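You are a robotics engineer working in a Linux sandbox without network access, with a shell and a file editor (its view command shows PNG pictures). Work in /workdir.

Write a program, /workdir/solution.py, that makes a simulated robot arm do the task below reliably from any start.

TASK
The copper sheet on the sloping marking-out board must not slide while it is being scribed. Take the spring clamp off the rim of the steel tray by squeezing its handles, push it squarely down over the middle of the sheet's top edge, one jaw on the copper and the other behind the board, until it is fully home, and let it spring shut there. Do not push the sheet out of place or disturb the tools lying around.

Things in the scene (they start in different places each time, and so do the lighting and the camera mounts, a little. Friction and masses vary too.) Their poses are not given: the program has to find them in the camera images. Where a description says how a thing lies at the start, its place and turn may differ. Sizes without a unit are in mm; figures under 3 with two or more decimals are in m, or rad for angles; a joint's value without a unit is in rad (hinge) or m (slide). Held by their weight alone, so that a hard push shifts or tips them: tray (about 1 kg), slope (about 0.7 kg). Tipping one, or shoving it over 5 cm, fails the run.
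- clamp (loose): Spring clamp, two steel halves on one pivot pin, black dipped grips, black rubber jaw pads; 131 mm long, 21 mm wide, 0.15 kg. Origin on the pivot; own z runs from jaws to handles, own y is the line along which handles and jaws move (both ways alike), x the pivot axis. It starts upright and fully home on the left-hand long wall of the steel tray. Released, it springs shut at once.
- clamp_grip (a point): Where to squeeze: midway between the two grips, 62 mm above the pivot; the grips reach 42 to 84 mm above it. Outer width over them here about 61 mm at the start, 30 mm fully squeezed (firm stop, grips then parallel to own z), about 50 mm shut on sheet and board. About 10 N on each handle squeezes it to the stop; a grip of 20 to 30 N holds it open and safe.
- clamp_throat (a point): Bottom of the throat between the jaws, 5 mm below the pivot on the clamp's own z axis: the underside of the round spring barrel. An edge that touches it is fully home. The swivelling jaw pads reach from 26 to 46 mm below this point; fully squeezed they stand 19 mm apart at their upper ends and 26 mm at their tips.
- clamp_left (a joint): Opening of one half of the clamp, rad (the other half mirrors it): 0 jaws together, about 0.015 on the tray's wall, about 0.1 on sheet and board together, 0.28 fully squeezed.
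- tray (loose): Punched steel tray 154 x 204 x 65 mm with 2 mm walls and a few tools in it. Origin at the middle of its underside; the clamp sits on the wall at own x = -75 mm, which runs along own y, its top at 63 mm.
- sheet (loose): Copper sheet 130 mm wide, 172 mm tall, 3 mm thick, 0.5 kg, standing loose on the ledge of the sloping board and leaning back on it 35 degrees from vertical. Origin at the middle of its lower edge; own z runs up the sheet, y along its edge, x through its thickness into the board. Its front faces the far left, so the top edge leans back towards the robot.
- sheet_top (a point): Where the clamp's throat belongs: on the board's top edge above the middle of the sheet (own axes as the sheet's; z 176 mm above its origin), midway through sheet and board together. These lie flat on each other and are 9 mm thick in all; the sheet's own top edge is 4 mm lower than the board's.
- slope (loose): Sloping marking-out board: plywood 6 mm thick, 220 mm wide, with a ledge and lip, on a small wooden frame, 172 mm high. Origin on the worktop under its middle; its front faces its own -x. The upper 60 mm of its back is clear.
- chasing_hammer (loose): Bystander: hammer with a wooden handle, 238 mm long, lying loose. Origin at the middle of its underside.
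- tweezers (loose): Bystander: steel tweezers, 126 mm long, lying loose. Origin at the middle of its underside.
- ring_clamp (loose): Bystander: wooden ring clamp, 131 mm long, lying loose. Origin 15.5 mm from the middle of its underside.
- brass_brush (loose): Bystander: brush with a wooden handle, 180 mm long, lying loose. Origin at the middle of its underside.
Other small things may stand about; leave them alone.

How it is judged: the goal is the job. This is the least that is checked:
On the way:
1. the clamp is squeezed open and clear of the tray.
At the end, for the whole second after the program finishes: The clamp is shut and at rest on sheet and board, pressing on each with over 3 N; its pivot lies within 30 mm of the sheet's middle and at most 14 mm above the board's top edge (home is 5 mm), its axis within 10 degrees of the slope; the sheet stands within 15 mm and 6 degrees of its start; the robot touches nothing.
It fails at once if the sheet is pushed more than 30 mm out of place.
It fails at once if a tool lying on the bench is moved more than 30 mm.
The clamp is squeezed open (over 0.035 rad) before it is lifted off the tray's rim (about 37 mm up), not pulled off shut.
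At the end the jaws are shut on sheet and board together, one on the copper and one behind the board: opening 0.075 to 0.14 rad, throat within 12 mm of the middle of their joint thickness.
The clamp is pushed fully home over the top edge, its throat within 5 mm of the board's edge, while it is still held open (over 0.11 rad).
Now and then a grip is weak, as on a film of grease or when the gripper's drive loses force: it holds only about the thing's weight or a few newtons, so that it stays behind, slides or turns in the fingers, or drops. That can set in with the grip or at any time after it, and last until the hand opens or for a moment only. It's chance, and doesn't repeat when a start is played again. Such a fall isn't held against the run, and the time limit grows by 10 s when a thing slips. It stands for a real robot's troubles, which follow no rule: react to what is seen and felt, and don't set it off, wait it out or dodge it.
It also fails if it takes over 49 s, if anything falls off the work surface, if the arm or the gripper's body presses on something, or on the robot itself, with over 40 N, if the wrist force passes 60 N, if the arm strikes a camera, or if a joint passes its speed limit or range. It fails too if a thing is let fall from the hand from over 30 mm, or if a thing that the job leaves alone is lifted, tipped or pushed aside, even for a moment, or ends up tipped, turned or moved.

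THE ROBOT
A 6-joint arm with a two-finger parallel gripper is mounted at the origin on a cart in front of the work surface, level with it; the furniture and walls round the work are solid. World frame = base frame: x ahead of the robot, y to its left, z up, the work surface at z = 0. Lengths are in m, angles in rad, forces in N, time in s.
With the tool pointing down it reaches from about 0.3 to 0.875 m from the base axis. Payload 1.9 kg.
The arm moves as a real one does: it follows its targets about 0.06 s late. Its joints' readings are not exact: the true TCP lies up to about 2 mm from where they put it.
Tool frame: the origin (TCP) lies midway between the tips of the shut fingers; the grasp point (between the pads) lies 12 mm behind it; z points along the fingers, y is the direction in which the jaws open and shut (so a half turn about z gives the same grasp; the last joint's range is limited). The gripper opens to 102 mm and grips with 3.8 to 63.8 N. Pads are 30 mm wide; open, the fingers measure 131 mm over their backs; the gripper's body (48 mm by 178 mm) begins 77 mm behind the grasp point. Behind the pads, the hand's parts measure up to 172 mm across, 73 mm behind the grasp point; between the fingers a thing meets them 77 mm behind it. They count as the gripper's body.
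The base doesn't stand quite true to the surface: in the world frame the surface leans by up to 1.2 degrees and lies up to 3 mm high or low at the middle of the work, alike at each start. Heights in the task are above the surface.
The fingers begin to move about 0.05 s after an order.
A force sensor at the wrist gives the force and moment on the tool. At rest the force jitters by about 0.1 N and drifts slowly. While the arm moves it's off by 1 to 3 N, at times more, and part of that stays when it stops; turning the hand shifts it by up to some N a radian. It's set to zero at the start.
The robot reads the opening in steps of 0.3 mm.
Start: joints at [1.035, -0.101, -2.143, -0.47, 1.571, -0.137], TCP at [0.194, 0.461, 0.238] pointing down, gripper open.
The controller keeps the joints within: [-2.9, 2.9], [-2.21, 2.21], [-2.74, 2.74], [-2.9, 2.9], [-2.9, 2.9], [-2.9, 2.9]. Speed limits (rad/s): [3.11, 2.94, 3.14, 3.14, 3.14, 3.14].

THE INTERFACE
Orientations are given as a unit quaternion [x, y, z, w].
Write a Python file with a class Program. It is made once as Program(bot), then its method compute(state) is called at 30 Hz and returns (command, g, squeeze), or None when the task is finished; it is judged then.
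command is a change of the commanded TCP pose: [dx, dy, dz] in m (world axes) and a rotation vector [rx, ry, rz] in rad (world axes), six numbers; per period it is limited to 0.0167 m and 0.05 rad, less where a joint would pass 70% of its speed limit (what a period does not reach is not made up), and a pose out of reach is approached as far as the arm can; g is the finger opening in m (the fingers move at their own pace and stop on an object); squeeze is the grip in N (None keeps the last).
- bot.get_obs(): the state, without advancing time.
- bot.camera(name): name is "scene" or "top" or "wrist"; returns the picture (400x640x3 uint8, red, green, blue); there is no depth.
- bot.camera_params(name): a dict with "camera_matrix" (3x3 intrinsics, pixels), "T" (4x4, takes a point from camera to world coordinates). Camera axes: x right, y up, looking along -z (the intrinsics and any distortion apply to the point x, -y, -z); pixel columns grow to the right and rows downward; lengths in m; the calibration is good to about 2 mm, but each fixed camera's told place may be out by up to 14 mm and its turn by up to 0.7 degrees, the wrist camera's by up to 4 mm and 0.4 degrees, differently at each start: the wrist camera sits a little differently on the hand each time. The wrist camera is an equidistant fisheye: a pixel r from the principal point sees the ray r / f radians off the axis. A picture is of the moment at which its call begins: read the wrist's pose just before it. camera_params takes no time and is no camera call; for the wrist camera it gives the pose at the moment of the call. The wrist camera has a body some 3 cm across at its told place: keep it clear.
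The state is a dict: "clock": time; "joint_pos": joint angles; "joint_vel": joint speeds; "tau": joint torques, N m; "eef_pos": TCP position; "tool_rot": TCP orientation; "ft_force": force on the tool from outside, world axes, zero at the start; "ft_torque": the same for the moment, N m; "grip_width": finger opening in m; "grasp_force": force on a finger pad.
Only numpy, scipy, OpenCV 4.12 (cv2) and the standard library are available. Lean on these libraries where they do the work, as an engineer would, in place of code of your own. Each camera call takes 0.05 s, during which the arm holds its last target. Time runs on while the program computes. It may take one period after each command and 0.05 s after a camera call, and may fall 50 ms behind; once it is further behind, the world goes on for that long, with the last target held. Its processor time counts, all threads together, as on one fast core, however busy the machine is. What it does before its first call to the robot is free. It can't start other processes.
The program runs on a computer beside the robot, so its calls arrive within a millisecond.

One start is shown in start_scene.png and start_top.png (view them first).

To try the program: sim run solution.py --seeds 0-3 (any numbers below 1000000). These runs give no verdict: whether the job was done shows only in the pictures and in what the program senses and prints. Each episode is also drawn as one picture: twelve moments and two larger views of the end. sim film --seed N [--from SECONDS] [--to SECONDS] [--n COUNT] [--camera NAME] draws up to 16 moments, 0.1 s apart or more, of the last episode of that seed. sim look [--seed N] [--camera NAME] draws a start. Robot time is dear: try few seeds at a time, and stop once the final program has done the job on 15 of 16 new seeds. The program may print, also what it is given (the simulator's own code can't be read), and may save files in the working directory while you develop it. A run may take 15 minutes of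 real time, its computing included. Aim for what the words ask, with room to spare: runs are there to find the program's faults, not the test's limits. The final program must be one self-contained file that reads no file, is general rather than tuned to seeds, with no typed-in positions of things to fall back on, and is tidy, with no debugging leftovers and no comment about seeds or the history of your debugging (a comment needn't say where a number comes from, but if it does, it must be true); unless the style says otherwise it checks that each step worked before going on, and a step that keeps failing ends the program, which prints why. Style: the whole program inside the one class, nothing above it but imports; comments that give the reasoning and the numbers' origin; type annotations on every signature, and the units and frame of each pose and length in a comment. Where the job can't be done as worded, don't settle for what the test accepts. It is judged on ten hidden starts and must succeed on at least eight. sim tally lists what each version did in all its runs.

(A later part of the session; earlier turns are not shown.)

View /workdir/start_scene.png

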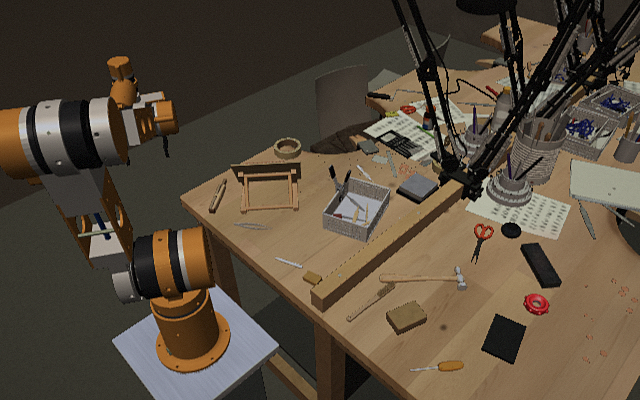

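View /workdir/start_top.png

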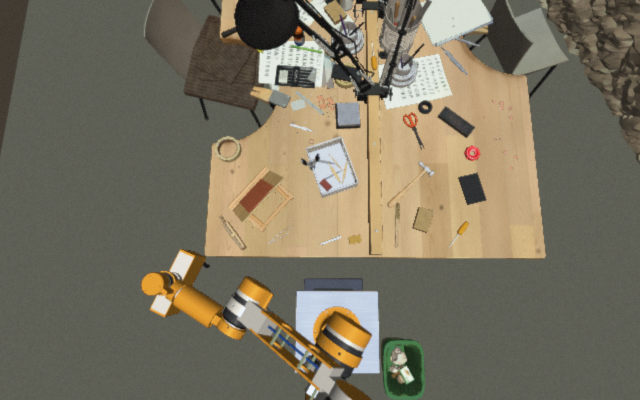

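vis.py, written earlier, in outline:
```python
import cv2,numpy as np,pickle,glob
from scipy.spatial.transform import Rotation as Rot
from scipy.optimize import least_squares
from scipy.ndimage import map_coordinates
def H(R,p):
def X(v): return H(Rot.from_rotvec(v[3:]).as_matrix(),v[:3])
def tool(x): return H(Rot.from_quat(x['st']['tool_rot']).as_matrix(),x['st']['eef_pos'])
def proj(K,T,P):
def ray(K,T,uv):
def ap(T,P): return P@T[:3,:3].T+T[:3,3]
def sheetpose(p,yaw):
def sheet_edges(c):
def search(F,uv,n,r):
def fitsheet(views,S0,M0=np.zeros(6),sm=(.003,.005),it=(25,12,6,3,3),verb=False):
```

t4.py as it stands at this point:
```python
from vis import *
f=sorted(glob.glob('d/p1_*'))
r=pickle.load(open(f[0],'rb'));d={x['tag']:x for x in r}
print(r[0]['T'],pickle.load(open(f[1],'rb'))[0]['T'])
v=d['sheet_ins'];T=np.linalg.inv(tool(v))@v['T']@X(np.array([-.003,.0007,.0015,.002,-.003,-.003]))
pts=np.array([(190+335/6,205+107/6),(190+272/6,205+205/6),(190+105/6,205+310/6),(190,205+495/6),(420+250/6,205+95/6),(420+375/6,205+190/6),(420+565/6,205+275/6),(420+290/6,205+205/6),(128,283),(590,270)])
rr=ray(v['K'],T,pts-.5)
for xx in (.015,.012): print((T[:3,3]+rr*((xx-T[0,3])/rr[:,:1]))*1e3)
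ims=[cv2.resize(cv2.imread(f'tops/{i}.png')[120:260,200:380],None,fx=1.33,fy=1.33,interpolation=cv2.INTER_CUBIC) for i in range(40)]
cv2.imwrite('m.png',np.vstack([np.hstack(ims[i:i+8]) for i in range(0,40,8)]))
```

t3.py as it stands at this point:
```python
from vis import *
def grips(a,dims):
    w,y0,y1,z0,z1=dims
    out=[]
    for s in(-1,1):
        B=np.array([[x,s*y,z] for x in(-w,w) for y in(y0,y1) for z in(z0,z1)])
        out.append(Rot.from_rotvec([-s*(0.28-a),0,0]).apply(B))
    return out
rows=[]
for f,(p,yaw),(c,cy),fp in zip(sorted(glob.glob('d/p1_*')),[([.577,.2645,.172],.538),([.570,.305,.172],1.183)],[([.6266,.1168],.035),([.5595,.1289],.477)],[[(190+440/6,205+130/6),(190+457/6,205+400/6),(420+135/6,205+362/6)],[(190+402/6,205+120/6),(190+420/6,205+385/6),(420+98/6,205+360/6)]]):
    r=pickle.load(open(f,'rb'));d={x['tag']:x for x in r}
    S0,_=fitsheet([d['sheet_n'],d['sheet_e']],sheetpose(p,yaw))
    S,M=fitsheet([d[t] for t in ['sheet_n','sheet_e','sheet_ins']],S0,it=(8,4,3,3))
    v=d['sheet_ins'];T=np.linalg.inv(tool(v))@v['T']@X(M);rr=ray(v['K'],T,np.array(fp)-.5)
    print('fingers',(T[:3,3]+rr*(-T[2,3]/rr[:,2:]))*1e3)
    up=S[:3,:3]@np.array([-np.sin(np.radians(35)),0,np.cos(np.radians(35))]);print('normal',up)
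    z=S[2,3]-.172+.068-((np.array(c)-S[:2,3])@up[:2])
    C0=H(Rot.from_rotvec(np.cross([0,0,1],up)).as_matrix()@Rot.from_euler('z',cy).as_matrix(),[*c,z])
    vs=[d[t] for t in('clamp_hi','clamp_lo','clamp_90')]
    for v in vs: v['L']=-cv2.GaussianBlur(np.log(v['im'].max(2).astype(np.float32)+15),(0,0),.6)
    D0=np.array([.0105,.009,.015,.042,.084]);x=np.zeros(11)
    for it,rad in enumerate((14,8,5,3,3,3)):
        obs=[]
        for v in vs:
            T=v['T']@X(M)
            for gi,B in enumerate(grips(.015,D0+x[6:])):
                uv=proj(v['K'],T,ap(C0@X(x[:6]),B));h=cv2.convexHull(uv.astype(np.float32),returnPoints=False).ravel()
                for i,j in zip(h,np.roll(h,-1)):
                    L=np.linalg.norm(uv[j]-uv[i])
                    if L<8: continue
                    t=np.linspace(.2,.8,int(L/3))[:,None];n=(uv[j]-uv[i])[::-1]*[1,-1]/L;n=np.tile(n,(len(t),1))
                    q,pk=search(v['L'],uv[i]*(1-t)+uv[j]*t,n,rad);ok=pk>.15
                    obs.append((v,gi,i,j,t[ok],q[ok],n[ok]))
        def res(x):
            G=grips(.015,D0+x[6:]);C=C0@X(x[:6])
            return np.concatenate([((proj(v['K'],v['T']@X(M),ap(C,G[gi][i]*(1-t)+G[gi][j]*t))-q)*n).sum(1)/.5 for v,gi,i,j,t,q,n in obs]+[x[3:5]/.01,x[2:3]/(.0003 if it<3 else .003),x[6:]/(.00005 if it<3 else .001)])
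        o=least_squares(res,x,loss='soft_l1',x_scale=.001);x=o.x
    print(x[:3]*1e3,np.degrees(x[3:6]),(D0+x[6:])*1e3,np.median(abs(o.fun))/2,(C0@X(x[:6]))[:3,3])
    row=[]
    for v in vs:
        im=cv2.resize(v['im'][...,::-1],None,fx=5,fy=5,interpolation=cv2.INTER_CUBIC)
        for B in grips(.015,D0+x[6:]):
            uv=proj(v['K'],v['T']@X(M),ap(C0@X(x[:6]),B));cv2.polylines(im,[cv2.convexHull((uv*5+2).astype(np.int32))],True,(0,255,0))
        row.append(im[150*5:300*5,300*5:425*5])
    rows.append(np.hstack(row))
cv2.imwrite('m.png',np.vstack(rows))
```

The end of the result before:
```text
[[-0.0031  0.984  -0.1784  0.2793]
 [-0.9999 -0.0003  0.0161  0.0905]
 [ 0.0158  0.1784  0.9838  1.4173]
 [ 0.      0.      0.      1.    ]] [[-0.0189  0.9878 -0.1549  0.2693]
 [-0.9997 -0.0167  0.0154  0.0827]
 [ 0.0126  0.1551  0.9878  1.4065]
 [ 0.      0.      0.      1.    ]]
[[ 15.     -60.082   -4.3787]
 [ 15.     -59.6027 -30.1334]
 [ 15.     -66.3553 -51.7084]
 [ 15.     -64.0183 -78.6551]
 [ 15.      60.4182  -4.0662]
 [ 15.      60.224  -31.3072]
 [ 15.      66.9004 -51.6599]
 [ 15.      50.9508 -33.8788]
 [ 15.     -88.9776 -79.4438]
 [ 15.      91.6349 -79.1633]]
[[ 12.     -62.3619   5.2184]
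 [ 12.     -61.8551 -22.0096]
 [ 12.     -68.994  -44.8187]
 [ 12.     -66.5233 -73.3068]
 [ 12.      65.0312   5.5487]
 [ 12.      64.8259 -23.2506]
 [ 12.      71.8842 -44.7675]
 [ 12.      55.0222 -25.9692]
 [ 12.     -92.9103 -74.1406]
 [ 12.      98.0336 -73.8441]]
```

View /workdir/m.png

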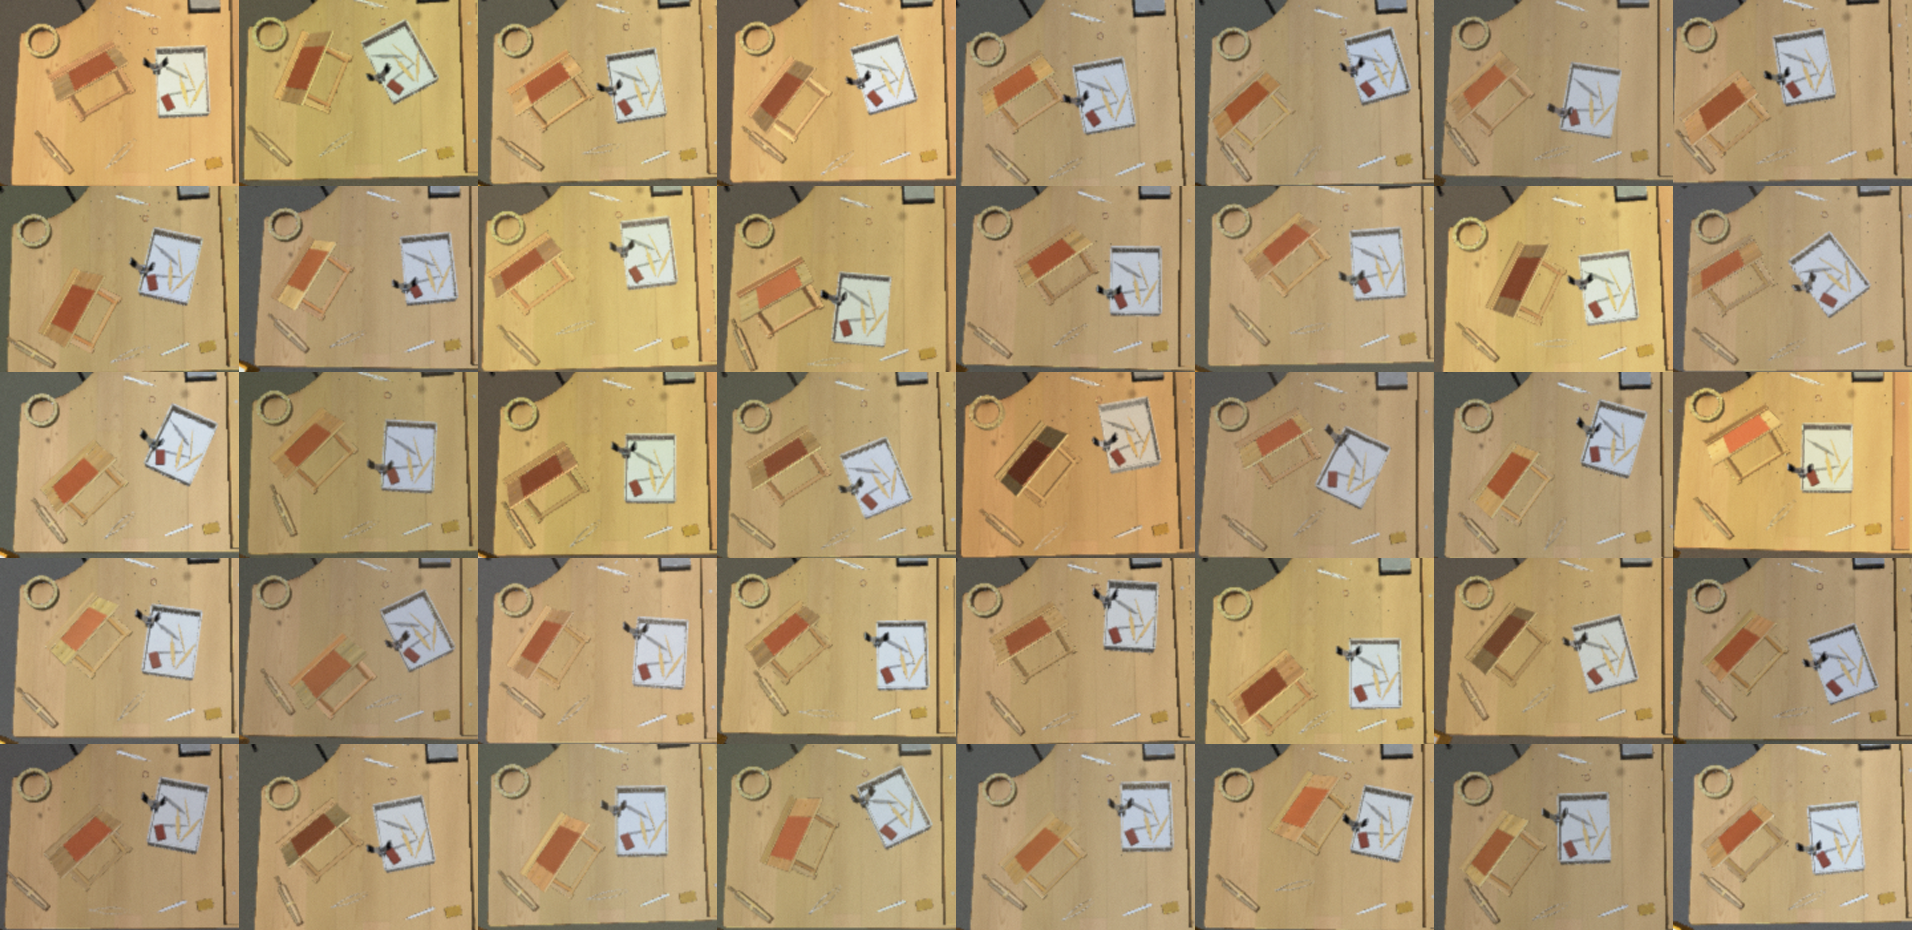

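```bash
cd /workdir; cat > solution.py <<'E'
from typing import Any, Callable, Generator, NamedTuple, Optional

import cv2
import numpy as np
from scipy.ndimage import map_coordinates
from scipy.optimize import least_squares
from scipy.spatial.transform import Rotation


class Program:
    class Failed(Exception):
        pass

    class View(NamedTuple):
        red: np.ndarray
        dark: np.ndarray
        K: np.ndarray
        camera: np.ndarray
        tool: np.ndarray

    Steps = Generator[np.ndarray, None, Any]

    RATE = 30
    LEAN = np.radians(35)
    BOARD_HEIGHT = 0.172
    RIM_HEIGHT = 0.063
    THROAT = 0.005
    SQUEEZED = 0.28
    TIP_RADIUS = np.hypot(0.084, 0.015)
    TIP_DEPTH = 0.028
    FLIP = np.diag([1.0, -1.0, -1.0, 1.0])

    def __init__(self, bot: Any) -> None:
        self.bot = bot
        self.state: dict = {}
        self.mount = np.eye(4)
        self.opening = 0.102
        self.bias = np.zeros(6)
        self.steps = self.job()

    def compute(self, state: dict) -> Optional[tuple]:
        self.state = state
        try:
            return next(self.steps), self.opening, 30.0
        except StopIteration:
            return None
        except self.Failed as why:
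            print(f"Stopped at {state['clock']:.1f} s: {why}")
            return None

    # geometry
    @staticmethod
    def pose(rotation: np.ndarray, position: Any) -> np.ndarray:
        T = np.eye(4)
        T[:3, :3], T[:3, 3] = rotation, position
        return T

    def offset(self, x: float = 0, y: float = 0, z: float = 0, rx: float = 0, ry: float = 0, rz: float = 0) -> np.ndarray:
        return self.pose(cv2.Rodrigues(np.array([rx, ry, rz], float))[0], [x, y, z])

    @staticmethod
    def difference(to: np.ndarray, start: np.ndarray) -> np.ndarray:
        turn = Rotation.from_matrix(to[:3, :3] @ start[:3, :3].T).as_rotvec()
        return np.r_[to[:3, 3] - start[:3, 3], turn]

    def shifted(self, T: np.ndarray, change: np.ndarray) -> np.ndarray:
        return self.pose(Rotation.from_rotvec(change[3:]).as_matrix() @ T[:3, :3], T[:3, 3] + change[:3])

    @staticmethod
    def apply(T: np.ndarray, points: np.ndarray) -> np.ndarray:
        return points @ T[:3, :3].T + T[:3, 3]

    def downward(self, position: np.ndarray, heading: np.ndarray) -> np.ndarray:
        return self.offset(*position, rz=np.arctan2(heading[1], heading[0])) @ self.FLIP

    def tool(self) -> np.ndarray:
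        return self.pose(Rotation.from_quat(self.state["tool_rot"]).as_matrix(), self.state["eef_pos"])

    # vision
    def survey(self) -> tuple:
        params = self.bot.camera_params("top")
        K, T = params["camera_matrix"], params["T"]
        log = np.log(cv2.GaussianBlur(self.bot.camera("top"), (0, 0), 0.8).astype(np.float32) + 4)
        v, u = np.indices(log.shape[:2])
        rays = np.dstack([(u - K[0, 2]) / K[0, 0], (K[1, 2] - v) / K[1, 1], -np.ones(u.shape)]) @ T[:3, :3].T
        rays = rays[..., :2] / rays[..., 2:]
        ground = T[:2, 3] - T[2, 3] * rays
        reach = (ground[..., 0] > 0.3) & (np.linalg.norm(ground, axis=2) < 0.875)

        def rectangle(mask: np.ndarray, height: float, size: tuple, name: str) -> tuple:
            mask = cv2.morphologyEx((mask & reach).astype(np.uint8), cv2.MORPH_OPEN, np.ones((3, 3)))
            found = []
            for contour in cv2.findContours(mask, cv2.RETR_EXTERNAL, cv2.CHAIN_APPROX_NONE)[0]:
                points = T[:2, 3] + (height - T[2, 3]) * rays[contour[:, 0, 1], contour[:, 0, 0]]
                centre, sides, angle = cv2.minAreaRect(points.astype(np.float32))
                angle = np.radians(angle + 90 * (sides[0] < sides[1]))
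                found.append((np.hypot(max(sides) - size[0], min(sides) - size[1]), centre, angle))
            if not found or min(found)[0] > 0.05:
                raise self.Failed(f"the top camera does not show the {name}")
            _, centre, angle = min(found)
            return np.array(centre), np.array([np.cos(angle), np.sin(angle)])

        red, blue = log[..., 0] - log[..., 1], log[..., 2] - log[..., 0]
        centre, edge = rectangle(red > np.median(red[reach]) + 0.25, 0.1, (0.130, 0.065), "sheet")
        front = np.array([-edge[1], edge[0]])
        front *= np.sign(front.sum())
        sheet = (self.offset(*(centre - 0.05 * front), self.BOARD_HEIGHT, rz=np.arctan2(-front[1], -front[0]))
                 @ self.offset(ry=self.LEAN))
        steel = (blue > np.median(blue[reach]) + 0.3) & (log[..., 1] > np.median(log[..., 1][reach]) - 0.2)
        centre, wall = rectangle(steel, 0.03, (0.204, 0.154), "tray")
        wall *= np.sign(wall[0])
        rim = self.offset(*centre, self.RIM_HEIGHT, rz=np.arctan2(wall[1], wall[0])) @ self.offset(y=0.075)
        return sheet, rim

    def look(self) -> View:
        self.state = self.bot.get_obs()
        params = self.bot.camera_params("wrist")
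        image = self.bot.camera("wrist").astype(np.float32)
        red = np.log((image[..., 0] + 4) / (image[..., 1] + 4))
        dark = -np.log(np.maximum(image[..., 0], image[..., 1]) + 15)
        return self.View(cv2.GaussianBlur(red, (0, 0), 0.6), cv2.GaussianBlur(dark, (0, 0), 0.6),
                         params["camera_matrix"], params["T"], self.tool())

    @staticmethod
    def project(K: np.ndarray, points: np.ndarray) -> np.ndarray:
        """Camera-frame points (m) to fisheye pixels."""
        r = np.maximum(np.hypot(points[..., 0], points[..., 1]), 1e-9)
        scale = K[0, 0] * np.arctan2(r, -points[..., 2]) / r
        return np.stack([K[0, 2] + scale * points[..., 0], K[1, 2] - scale * points[..., 1]], -1)

    @staticmethod
    def sample(image: np.ndarray, pixels: np.ndarray) -> np.ndarray:
        return map_coordinates(image, [pixels[..., 1], pixels[..., 0]], order=1, mode="nearest")

    @staticmethod
    def box(xs: tuple, ys: tuple, zs: tuple) -> np.ndarray:
        return np.array([[x, y, z] for x in xs for y in ys for z in zs])

    def grips(self, angle: float) -> list:
        return [self.apply(self.offset(rx=side * (angle - self.SQUEEZED)),
                           self.box((-0.0105, 0.0105), (side * 0.009, side * 0.015), (0.042, 0.084)))
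                for side in (-1, 1)]

    def outline(self, boxes: list, K: np.ndarray, seen: np.ndarray) -> tuple:
        points, normals = [], []
        for corners in boxes:
            local = self.apply(seen, corners)
            flat = (local[:, :2] / local[:, 2:] * [-1, 1]).astype(np.float32)
            hull = cv2.convexHull(flat, returnPoints=False).ravel()
            for i, j in zip(hull, np.roll(hull, -1)):
                length = K[0, 0] * np.linalg.norm(flat[j] - flat[i])
                if length < 8 or (i % 2 and j % 2):
                    continue
                margin = min(0.2, 8 / length)
                edge = np.linspace(margin, 1 - margin, min(int(length / 3), 24))[:, None] * (corners[j] - corners[i]) + corners[i]
                along = (self.project(K, self.apply(seen, edge + 0.01 * (corners[j] - corners[i])))
                         - self.project(K, self.apply(seen, edge)))
                points.append(edge)
                normals.append(along[:, ::-1] * [1, -1] / np.linalg.norm(along, axis=1, keepdims=True))
        return np.vstack(points), np.vstack(normals)

    def edges(self, image: np.ndarray, pixels: np.ndarray, normals: np.ndarray, reach: int) -> tuple:
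        t = np.arange(-reach - 1, reach + 1.01, 0.25)
        lines = pixels[:, None] + t[None, :, None] * normals[:, None]
        along = (normals[:, ::-1] * [1, -1])[:, None]
        profile = np.mean([self.sample(image, lines + k * along) for k in (-1, 0, 1)], axis=0)
        drop = profile[:, :-8] - profile[:, 8:]
        peak = drop.max(1)
        near = np.abs(np.arange(drop.shape[1]) - drop.argmax(1)[:, None]) <= 8
        weight = np.clip(drop - peak[:, None] / 2, 0, None) * near + 1e-12
        return pixels + normals * (weight @ t[4:-4] / weight.sum(1))[:, None], peak

    def fit(self, views: list, channel: str, boxes: list, guess: np.ndarray, spread: Any, reaches: tuple,
            calibrate: bool = False) -> tuple:
        spread = np.r_[spread, [0.003] * 3 + [0.005] * 3] if calibrate else np.array(spread)
        x = np.zeros(len(spread))

        def seen(view: Program.View, x: np.ndarray) -> np.ndarray:
            mount = self.offset(*x[6:]) if calibrate else self.mount
            return np.linalg.inv(view.camera @ mount) @ guess @ self.offset(*x[:6])

        def misfit(x: np.ndarray, matches: list) -> np.ndarray:
            gaps = [((self.project(view.K, self.apply(seen(view, x), points)) - found) * normals).sum(1)
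                    for view, points, normals, found in matches]
            return np.r_[np.concatenate(gaps) / 0.5, x / spread]

        for reach in reaches:
            matches, total = [], 0
            for view in views:
                points, normals = self.outline(boxes, view.K, seen(view, x))
                pixels = self.project(view.K, self.apply(seen(view, x), points))
                found, contrast = self.edges(getattr(view, channel), pixels, normals, reach)
                good = (contrast > 0.12) & (pixels[:, 1] > 3) & (pixels[:, 1] < 285)
                matches.append((view, points[good], normals[good], found[good]))
                total += len(points)
            result = least_squares(misfit, x, args=(matches,), loss="soft_l1", x_scale=spread, ftol=1e-3, max_nfev=8)
            x = result.x
        if calibrate:
            self.mount = self.offset(*x[6:])
        return guess @ self.offset(*x[:6]), np.sum(np.abs(result.fun[:-len(x)]) < 3) / total

    def search(self, view: View, boxes: list, guess: np.ndarray, shifts: np.ndarray) -> tuple:
        seen = np.linalg.inv(view.camera @ self.mount) @ guess
        points, normals = self.outline(boxes, view.K, seen)
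        pixels = self.project(view.K, self.apply(seen, points + shifts[:, None]))
        contrast = self.sample(view.dark, pixels - 2.5 * normals) - self.sample(view.dark, pixels + 2.5 * normals)
        score = np.clip(contrast, -0.5, 0.5).mean(1)
        return guess @ self.offset(*shifts[score.argmax()]), score.max()

    @staticmethod
    def grid(x: float, y: float, z: float, step: float) -> np.ndarray:
        return np.stack(np.meshgrid(*[np.arange(-half, half + step / 2, step) for half in (x, y, z)]), -1).reshape(-1, 3)

    # motion
    def step(self, goal: np.ndarray) -> np.ndarray:
        self.goal = goal
        command = self.difference(self.shifted(goal, self.bias), self.sent)
        self.sent = self.shifted(self.sent, command)
        return command

    def hold(self, seconds: float) -> Steps:
        forces = []
        for _ in range(round(seconds * self.RATE)):
            yield self.step(self.goal)
            forces.append(self.state["ft_force"])
        return np.mean(forces[-3:], axis=0)

    def move(self, goal: np.ndarray, speed: float = 0.4, turn: float = 1.3) -> Steps:
        start, change = self.goal, self.difference(goal, self.goal)
        seconds = 1.5 * max(np.linalg.norm(change[:3]) / speed, np.linalg.norm(change[3:]) / turn, 0.25)
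        for t in np.linspace(0, 1, int(seconds * self.RATE) + 2)[1:]:
            yield self.step(self.shifted(start, change * t * t * (3 - 2 * t)))

    def settle(self) -> Steps:
        yield from self.hold(0.2)
        for _ in range(12):
            error = self.difference(self.goal, self.tool())
            if np.linalg.norm(error[:3]) < 0.0005:
                break
            self.bias += 0.25 * error
            yield self.step(self.goal)
        yield from self.hold(0.1)

    # job
    def find_sheet(self, sheet: np.ndarray) -> Steps:
        copper = [self.box((-0.0045, -0.0015), (-0.065, 0.065), (-0.004, -0.15))]
        spread = (0.02, 0.02, 0.02, 0.02, 0.02, 0.05)
        front = -sheet[:3, 0] * [1, 1, 0] / np.cos(self.LEAN)
        yield from self.move(self.downward(sheet[:3, 3] + [0, 0, 0.08] + 0.01 * front, front))
        yield from self.hold(0.25)
        views = [self.look()]
        sheet, share = self.fit(views, "red", copper, sheet, spread, (40, 20, 8, 3))
        print("sheet", sheet[:3, 3], share)
        edge = sheet[:3, 1]
        yield from self.move(self.downward(sheet[:3, 3] + [0, 0, 0.07] + 0.05 * front - 0.03 * edge, edge))
        yield from self.hold(0.25)
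        views.append(self.look())
        yield from self.move(self.over_edge(sheet) @ self.offset(x=-0.02, y=0.02, z=-0.11))
        yield from self.hold(0.25)
        views.append(self.look())
        sheet, share = self.fit(views, "red", copper, sheet, spread, (12, 5, 3), calibrate=True)
        print("sheet", sheet[:3, 3], share, self.difference(self.mount, np.eye(4)))
        return sheet

    def over_edge(self, sheet: np.ndarray) -> np.ndarray:
        return sheet @ self.offset(rz=np.pi / 2) @ self.FLIP

    def tip_height(self, width: float) -> float:
        return np.sqrt(self.TIP_RADIUS ** 2 - (np.clip(width, 0.030, 0.073) / 2) ** 2)

    def job(self) -> Steps:
        self.goal = self.sent = self.tool()
        rough, rim = self.survey()
        sheet = yield from self.find_sheet(rough)
        level = sheet @ self.offset(ry=-self.LEAN)
        up = level[:3, 2]
        rim[:2, 3] += (sheet - rough)[:2, 3]
        rim = self.shifted(rim, np.r_[0, 0, 0, np.cross([0, 0, 1], up)])
        rim[2, 3] += self.RIM_HEIGHT - self.BOARD_HEIGHT - (rim - level)[:3, 3] @ up
        clamp = rim @ self.offset(z=self.THROAT)
        yield from self.move(clamp @ self.offset(x=-0.03, z=0.18) @ self.FLIP)
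        yield from self.hold(0.25)
        views = [self.look()]
        grips = self.grips(0.015)
        clamp, score = self.search(views[0], grips, clamp, self.grid(0.1, 0.03, 0, 0.002))
        spread = (0.005, 0.005, 0.002, 0.01, 0.01, 0.05)
        clamp, share = self.fit(views, "dark", grips, clamp, spread, (4, 3))
        print("clamp", clamp[:3, 3], score, share)
        self.opening = 0.087
        yield from self.move(clamp @ self.offset(z=0.125) @ self.FLIP)
        yield from self.settle()
        views.append(self.look())
        clamp, share = self.fit(views, "dark", grips, clamp, spread, (4, 3, 2))
        print("clamp", clamp[:3, 3], share, "in sheet", self.apply(np.linalg.inv(level), clamp[:3, 3]))
        grasp = clamp @ self.offset(z=self.tip_height(1) - self.TIP_DEPTH) @ self.FLIP
        yield from self.move(grasp, 0.12)
        yield from self.settle()
        self.look()
        zero = yield from self.hold(0.1)
        give = np.zeros(3)
        for _ in range(45):
            self.opening = max(self.opening - 0.0018, 0.015)
            force = grasp[:3, :3].T @ (self.state["ft_force"] - zero)
            give += 2e-5 * (force - np.clip(force, -1, 1)) * [0, 1, 1]
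            rise = self.tip_height(self.state["grip_width"] - 0.004) - self.tip_height(1)
            yield self.step(grasp @ self.offset(*(give - [0, 0, rise])))
        print("give", give, self.state["grip_width"], self.state["clock"])
        self.look()
        yield from self.move(self.goal @ self.offset(z=-0.18), 0.25)
        yield from self.hold(0.2)
        self.look()
        home = self.over_edge(sheet) @ self.offset(z=-(self.THROAT + 0.084 - self.TIP_DEPTH))
        yield from self.move(home @ self.offset(z=-0.075))
        yield from self.settle()
        self.look()
        zero = yield from self.hold(0.1)
        depth = -0.075
        while depth < 0.008:
            depth += (0.04 if depth < -0.01 else 0.01) / self.RATE
            yield self.step(home @ self.offset(z=depth))
            force = home[:3, :3].T @ (self.state["ft_force"] - zero)
            if np.linalg.norm(force) > 5:
                break
        print("contact", depth, force, self.apply(np.linalg.inv(home), self.state["eef_pos"]), self.state["clock"])
        self.look()
        seat = self.goal
        give = np.zeros(3)
        self.opening = 0.028
        for _ in range(45):
            self.opening = min(self.opening + 0.0012, 0.08)
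            force = seat[:3, :3].T @ (self.state["ft_force"] - zero) + [0, 0, 4]
            give += 2e-5 * (force - np.clip(force, -1, 1)) * [0, 1, 1] * (self.state["grasp_force"] > 2)
            sink = 0.084 - self.tip_height(min(self.state["grip_width"] + 0.003, 0.059))
            yield self.step(seat @ self.offset(*(give + [0, 0, sink])))
        print("give", give, self.state["clock"])
        self.look()
        yield from self.move(self.goal @ self.offset(z=-0.06), 0.2)
        yield from self.hold(0.2)
        self.look()
E
cat > harness.txt <<'E'

import pickle as _pk, time as _tm
_Base=Program
class _Bot:
    def __init__(s,b,f): s.b=b;s.f=f
    def get_obs(s): return s.b.get_obs()
    def camera_params(s,n): return s.b.camera_params(n)
    def camera(s,n):
        st=s.b.get_obs();p=s.b.camera_params(n);im=s.b.camera(n)
        _pk.dump(('im',dict(n=n,st=st,K=p['camera_matrix'],T=p['T'],im=im,tag='%.1f'%st['clock'])),s.f);s.f.flush();return im
class Program(_Base):
    def __init__(s,bot):
        np.set_printoptions(precision=4,suppress=True)
        n='/workdir/d/r_%d.pkl'%(_tm.time()*100%1e8);print(n)
        s._f=open(n,'wb');super().__init__(_Bot(bot,s._f));s._t0=None
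    def compute(s,st):
        o=super().compute(st)
        #HOOK
        _pk.dump(('st',dict(st=st,goal=s.goal,g=s.opening,mount=s.mount)),s._f);s._f.flush()
        return o
E
cat > L.py <<'E'
import pickle,numpy as np,cv2,sys
np.set_printoptions(precision=4,suppress=True,linewidth=170)
def load(f):
    ims=[];sts=[]
    with open(f,'rb') as h:
        while True:
            try:k,x=pickle.load(h)
            except Exception:break
            (ims if k=='im' else sts).append(x)
    return ims,sts
def sheet(ims,out,crop=None):
    r=[]
    for x in ims:
        im=x['im'][...,::-1].copy()
        if crop: im=cv2.resize(im[crop[1]:crop[1]+200,crop[0]:crop[0]+213],(640,600),interpolation=cv2.INTER_CUBIC)
        cv2.putText(im,x['tag'],(5,25),0,0.7,(0,255,0),2);r.append(im)
    while len(r)%3:r.append(r[0]*0)
    cv2.imwrite(out,np.vstack([np.hstack(r[i:i+3]) for i in range(0,len(r),3)]))
def table(sts,t0,t1,k=1):
    from scipy.spatial.transform import Rotation as Rot
    for x in [x for x in sts if t0<=x['st']['clock']<=t1][::k]:
        s=x['st'];R=Rot.from_quat(s['tool_rot']).as_matrix()
        print('%.2f g%.1f w%.1f gf%.1f'%(s['clock'],x['g']*1e3,s['grip_width']*1e3,s['grasp_force']),'F',(R.T@s['ft_force']).round(1),'M',(R.T@s['ft_torque']).round(2),'err',(R.T@(s['eef_pos']-x['goal'][:3,3])*1e3).round(1),'z %.1f'%(s['eef_pos'][2]*1e3))
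E
cat > t5.py <<'E'
from L import *
from solution import Program
import glob,time
from vis import H,tool
p0=pickle.load(open('d/p0.pkl','rb'))['top'][1]
class B:
    def camera_params(s,n): return s.p
    def camera(s,n): return s.im
    def get_obs(s): return s.st
b=B();b.p=p0;P=Program(b)
for i in range(40):
    b.im=cv2.imread(f'tops/{i}.png')[...,::-1].copy()
    t=time.time()
    try:
        S,R=P.survey();c=S[:3,3]+.11*S[:3,1];print(i,S[:2,3].round(3),np.degrees([np.arctan2(-S[1,0],-S[0,0]),np.arctan2(R[1,0],R[0,0])]).round(),R[:2,3].round(3),P.apply(np.linalg.inv(R),c)[:2].round(3),round(time.time()-t,3))
    except P.Failed as e: print(i,e)
copper = [P.box((-0.0045, -0.0015), (-0.065, 0.065), (-0.004, -0.15))]
for f in sorted(glob.glob('d/p1_*')):
    r=pickle.load(open(f,'rb'));d={x['tag']:x for x in r}
    def V(x,top=False):
        b.p=dict(camera_matrix=x['K'],T=x['T']);b.im=x['im'];b.st=x['st'];return P.survey() if top else P.look()
    P.mount=np.eye(4);S0,R=V(r[0],True);vs=[V(d[t]) for t in('sheet_n','sheet_e','sheet_ins')];sp=(0.02,)*5+(.05,)
    t=time.time();S,sh=P.fit(vs[:1],'red',copper,S0,sp,(40,20,8,3));print(S0[:3,3],S[:3,3],sh,time.time()-t)
    t=time.time();S,sh=P.fit(vs,'red',copper,S,sp,(12,5,3),True);print(S[:3,3],sh,P.mount[:3,3],time.time()-t)
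    level=S@P.offset(ry=-P.LEAN);up=level[:3,2];R[:2,3]+=(S-S0)[:2,3];R=P.shifted(R,np.r_[0,0,0,np.cross([0,0,1],up)]);R[2,3]+=.063-.172-(R-level)[:3,3]@up
    C0=R@P.offset(z=.005);vs=[V(d[t]) for t in('clamp_hi','clamp_lo','clamp_90')];G=P.grips(.015)
    t=time.time();C,sc=P.search(vs[0],G,C0,P.grid(.1,.03,0,.002));print(sc,P.apply(np.linalg.inv(C0),C[:3,3]),time.time()-t)
    for k in(1,2,3):
        C2,sh=P.fit(vs[:k],'dark',G,C,(0.005, 0.005, 0.002, 0.01, 0.01, 0.05),(4,3,2));print(C2[:3,3],sh,P.difference(C2,C0)[2:])
E
python3 t5.py
```

```text
0 [0.573 0.261] [30.  2.] [0.588 0.097] [0.043 0.068] 0.047
1 [0.61  0.312] [70. 28.] [0.62  0.149] [0.141 0.067] 0.021
2 [0.54  0.324] [35.  9.] [0.569 0.168] [0.044 0.059] 0.02
3 [0.517 0.321] [54. 16.] [0.592 0.139] [0.046 0.109] 0.021
4 [0.531 0.351] [35. 10.] [0.536 0.198] [0.068 0.052] 0.02
5 [0.486 0.364] [43. 15.] [0.622 0.093] [-0.008  0.2  ] 0.021
6 [0.533 0.37 ] [44. -9.] [0.549 0.175] [0.042 0.124] 0.022
7 [0.473 0.374] [40. 10.] [0.626 0.25 ] [-0.074  0.054] 0.02
8 [0.446 0.289] [ 63. -13.] [0.615 0.133] [-0.092  0.088] 0.02
9 [0.556 0.308] [60.  5.] [0.583 0.075] [0.085 0.172] 0.021
10 [0.54  0.391] [37.  7.] [0.628 0.131] [-0.     0.174] 0.021
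11 [0.482 0.347] [30. -6.] [0.474 0.21 ] [0.059 0.048] 0.021
12 [0.572 0.248] [36. -0.] [0.551 0.106] [0.085 0.053] 0.021
13 [0.616 0.257] [42.  4.] [0.6   0.095] [0.094 0.074] 0.02
14 [0.535 0.254] [65.  7.] [0.523 0.12 ] [0.122 0.074] 0.021
15 [0.535 0.383] [33. 36.] [0.53  0.157] [0.131 0.069] 0.021
16 [0.469 0.296] [ 44. -24.] [0.651 0.098] [-0.146  0.065] 0.02
17 [0.576 0.317] [47. -4.] [0.589 0.135] [0.06  0.111] 0.022
18 [0.477 0.339] [34. -1.] [0.548 0.129] [-0.012  0.119] 0.022
19 [0.529 0.327] [33. 22.] [0.492 0.16 ] [0.119 0.033] 0.021
20 [0.529 0.296] [53. 11.] [0.644 0.13 ] [-0.008  0.102] 0.021
21 [0.591 0.285] [ 32. -27.] [0.587 0.165] [0.044 0.053] 0.022
22 [0.495 0.291] [ 55. -16.] [0.661 0.104] [-0.107  0.099] 0.02
23 [0.601 0.315] [33. -0.] [0.578 0.182] [0.082 0.041] 0.021
24 [0.586 0.271] [50. -8.] [0.596 0.129] [0.063 0.081] 0.022
25 [0.45  0.262] [44. 25.] [0.59 0.1 ] [-0.023  0.102] 0.021
26 [0.554 0.322] [59. -5.] [0.565 0.097] [0.069 0.173] 0.022
27 [0.563 0.319] [42. -0.] [0.545 0.087] [0.092 0.15 ] 0.023
28 [0.554 0.319] [32. -3.] [0.671 0.119] [-0.065  0.104] 0.021
29 [0.397 0.316] [41.  0.] [0.489 0.103] [-0.019  0.13 ] 0.021
30 [0.566 0.307] [52. 15.] [0.531 0.128] [0.146 0.075] 0.022
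31 [0.523 0.327] [49. 20.] [0.494 0.129] [0.148 0.08 ] 0.021
32 [0.51  0.262] [ 43. -11.] [0.64 0.11] [-0.067  0.06 ] 0.021
33 [0.519 0.304] [41. 11.] [0.553 0.147] [0.051 0.065] 0.021
34 [0.49  0.275] [58.  0.] [0.605 0.152] [-0.022  0.064] 0.021
35 [0.533 0.288] [67. 26.] [0.617 0.101] [0.079 0.123] 0.021
36 [0.48  0.278] [46. -0.] [0.623 0.071] [-0.063  0.13 ] 0.021
37 [0.615 0.192] [ 57. -12.] [0.616 0.083] [0.08  0.067] 0.021
38 [0.48  0.338] [55.  1.] [0.584 0.194] [-0.013  0.081] 0.021
39 [0.529 0.323] [44.  5.] [0.556 0.156] [0.058 0.082] 0.022
[0.5729 0.2613 0.172 ] [0.5617 0.2579 0.1676] 1.0 0.025981426239013672
[0.562  0.2609 0.1692] 1.0 [-0.0028  0.001   0.0015] 0.04027509689331055
0.5 [0.048 0.    0.   ] 0.01270747184753418
[0.6231 0.0989 0.0596] 1.0 [-0.009  -0.0001 -0.0033  0.0097]
[0.623  0.0983 0.058 ] 1.0 [-0.0105 -0.0035 -0.0112 -0.0001]
[0.6259 0.0976 0.0675] 0.873015873015873 [-0.0011 -0.0573 -0.0274  0.062 ]
[0.5672 0.3005 0.172 ] [0.5745 0.2825 0.1669] 1.0 0.01826953887939453
[0.5761 0.2831 0.167 ] 1.0 [ 0.0007  0.0007 -0.    ] 0.04666924476623535
0.46920002 [-0.012  0.     0.   ] 0.01208043098449707
[0.5697 0.1155 0.0533] 1.0 [-0.0129  0.001  -0.0026  0.0032]
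[0.5699 0.1155 0.0546] 1.0 [-0.0115 -0.0016 -0.0061  0.001 ]
[0.5717 0.1183 0.0675] 0.9206349206349206 [ 0.0013  0.0016 -0.0093  0.0188]
```

```bash
cd /workdir; sed -i 's/\[(\[.6266,.1168\],.035),(\[.5595,.1289\],.477)\]/[([.6259,.0976],.035),([.5717,.1183],.477)]/; s/(14,8,5,3,3,3)/(3,3,3,3,2,2)/; s/if L<8: continue/if L<8 or (i%2 and j%2): continue/' t3.py; python3 t3.py | grep -v '^ \[\|fingers'
cat > t6.py <<'E'
from L import *
from solution import Program
p0=pickle.load(open('d/p0.pkl','rb'))['top'][1];K=p0['camera_matrix'];T=p0['T']
class B:
    def camera_params(s,n): return s.p
    def camera(s,n): return s.im
b=B();b.p=p0;P=Program(b)
for i in range(40):
    b.im=cv2.imread(f'tops/{i}.png')[...,::-1].copy()
    S,R=P.survey()
    v,u=np.indices((400,640)).reshape(2,-1);d=np.c_[(u-K[0,2])/K[0,0],-(v-K[1,2])/K[0,0],-np.ones(len(u))]@T[:3,:3].T
    W=T[:3,3]+d*((.13-T[2,3])/d[:,2])[:,None];l=P.apply(np.linalg.inv(R),W);m=(abs(l[:,0])<.095)&(abs(l[:,1])<.045)
    g=b.im.max(2).ravel()[m];l=l[m][np.argsort(g)[:16]]
    cx=np.median(l[:,0]);c=P.apply(np.linalg.inv(R),S[:3,3]+.11*S[:3,1])
    print(i,round(cx,3),round(c[0]-cx,3),round(c[1],3),'<<<' if abs(c[0]-cx)<.04 and c[1]<.075 else '')
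E
python3 t6.py
```

View /workdir/m.png

```text
normal [-0.0032  0.0212  0.9998]
[0.2907 2.4562 2.3512] [-0.2841  0.1074 -0.0726] [ 9.8313  8.2669 12.6669 41.8    83.9993] 0.23900444631019482 [0.6261 0.1001 0.0711]
normal [-0.0047  0.0196  0.9998]
[ 0.0393 -0.5189  1.6887] [-0.8638 -0.0579 -0.0322] [10.0095  8.2363 12.9344 41.7534 83.9999] 0.19643213323208186 [0.572  0.1179 0.068 ]
0 0.041 0.001 0.068 <<<
1 -0.019 0.16 0.067 
2 -0.008 0.052 0.059 
3 -0.008 0.054 0.109 
4 -0.005 0.073 0.052 
5 0.0 -0.008 0.2 
6 -0.054 0.096 0.124 
7 -0.031 -0.043 0.054 
8 -0.034 -0.059 0.088 
9 -0.054 0.139 0.172 
10 0.01 -0.011 0.174 
11 0.02 0.039 0.048 <<<
12 -0.04 0.124 0.053 
13 -0.049 0.143 0.074 
14 0.02 0.102 0.074 
15 0.009 0.122 0.069 
16 -0.037 -0.108 0.065 
17 -0.049 0.109 0.111 
18 0.043 -0.055 0.119 
19 -0.008 0.126 0.033 
20 -0.031 0.023 0.102 
21 0.051 -0.007 0.053 <<<
22 -0.005 -0.102 0.099 
23 -0.045 0.128 0.041 
24 0.048 0.016 0.081 
25 -0.016 -0.007 0.102 
26 0.043 0.026 0.173 
27 0.035 0.057 0.15 
28 0.035 -0.099 0.104 
29 0.053 -0.072 0.13 
30 0.045 0.101 0.075 
31 0.024 0.124 0.08 
32 0.01 -0.077 0.06 
33 -0.041 0.092 0.065 
34 0.028 -0.05 0.064 
35 0.054 0.025 0.123 
36 0.015 -0.078 0.13 
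37 -0.028 0.108 0.067 
38 0.024 -0.037 0.081 
39 -0.04 0.098 0.082
```

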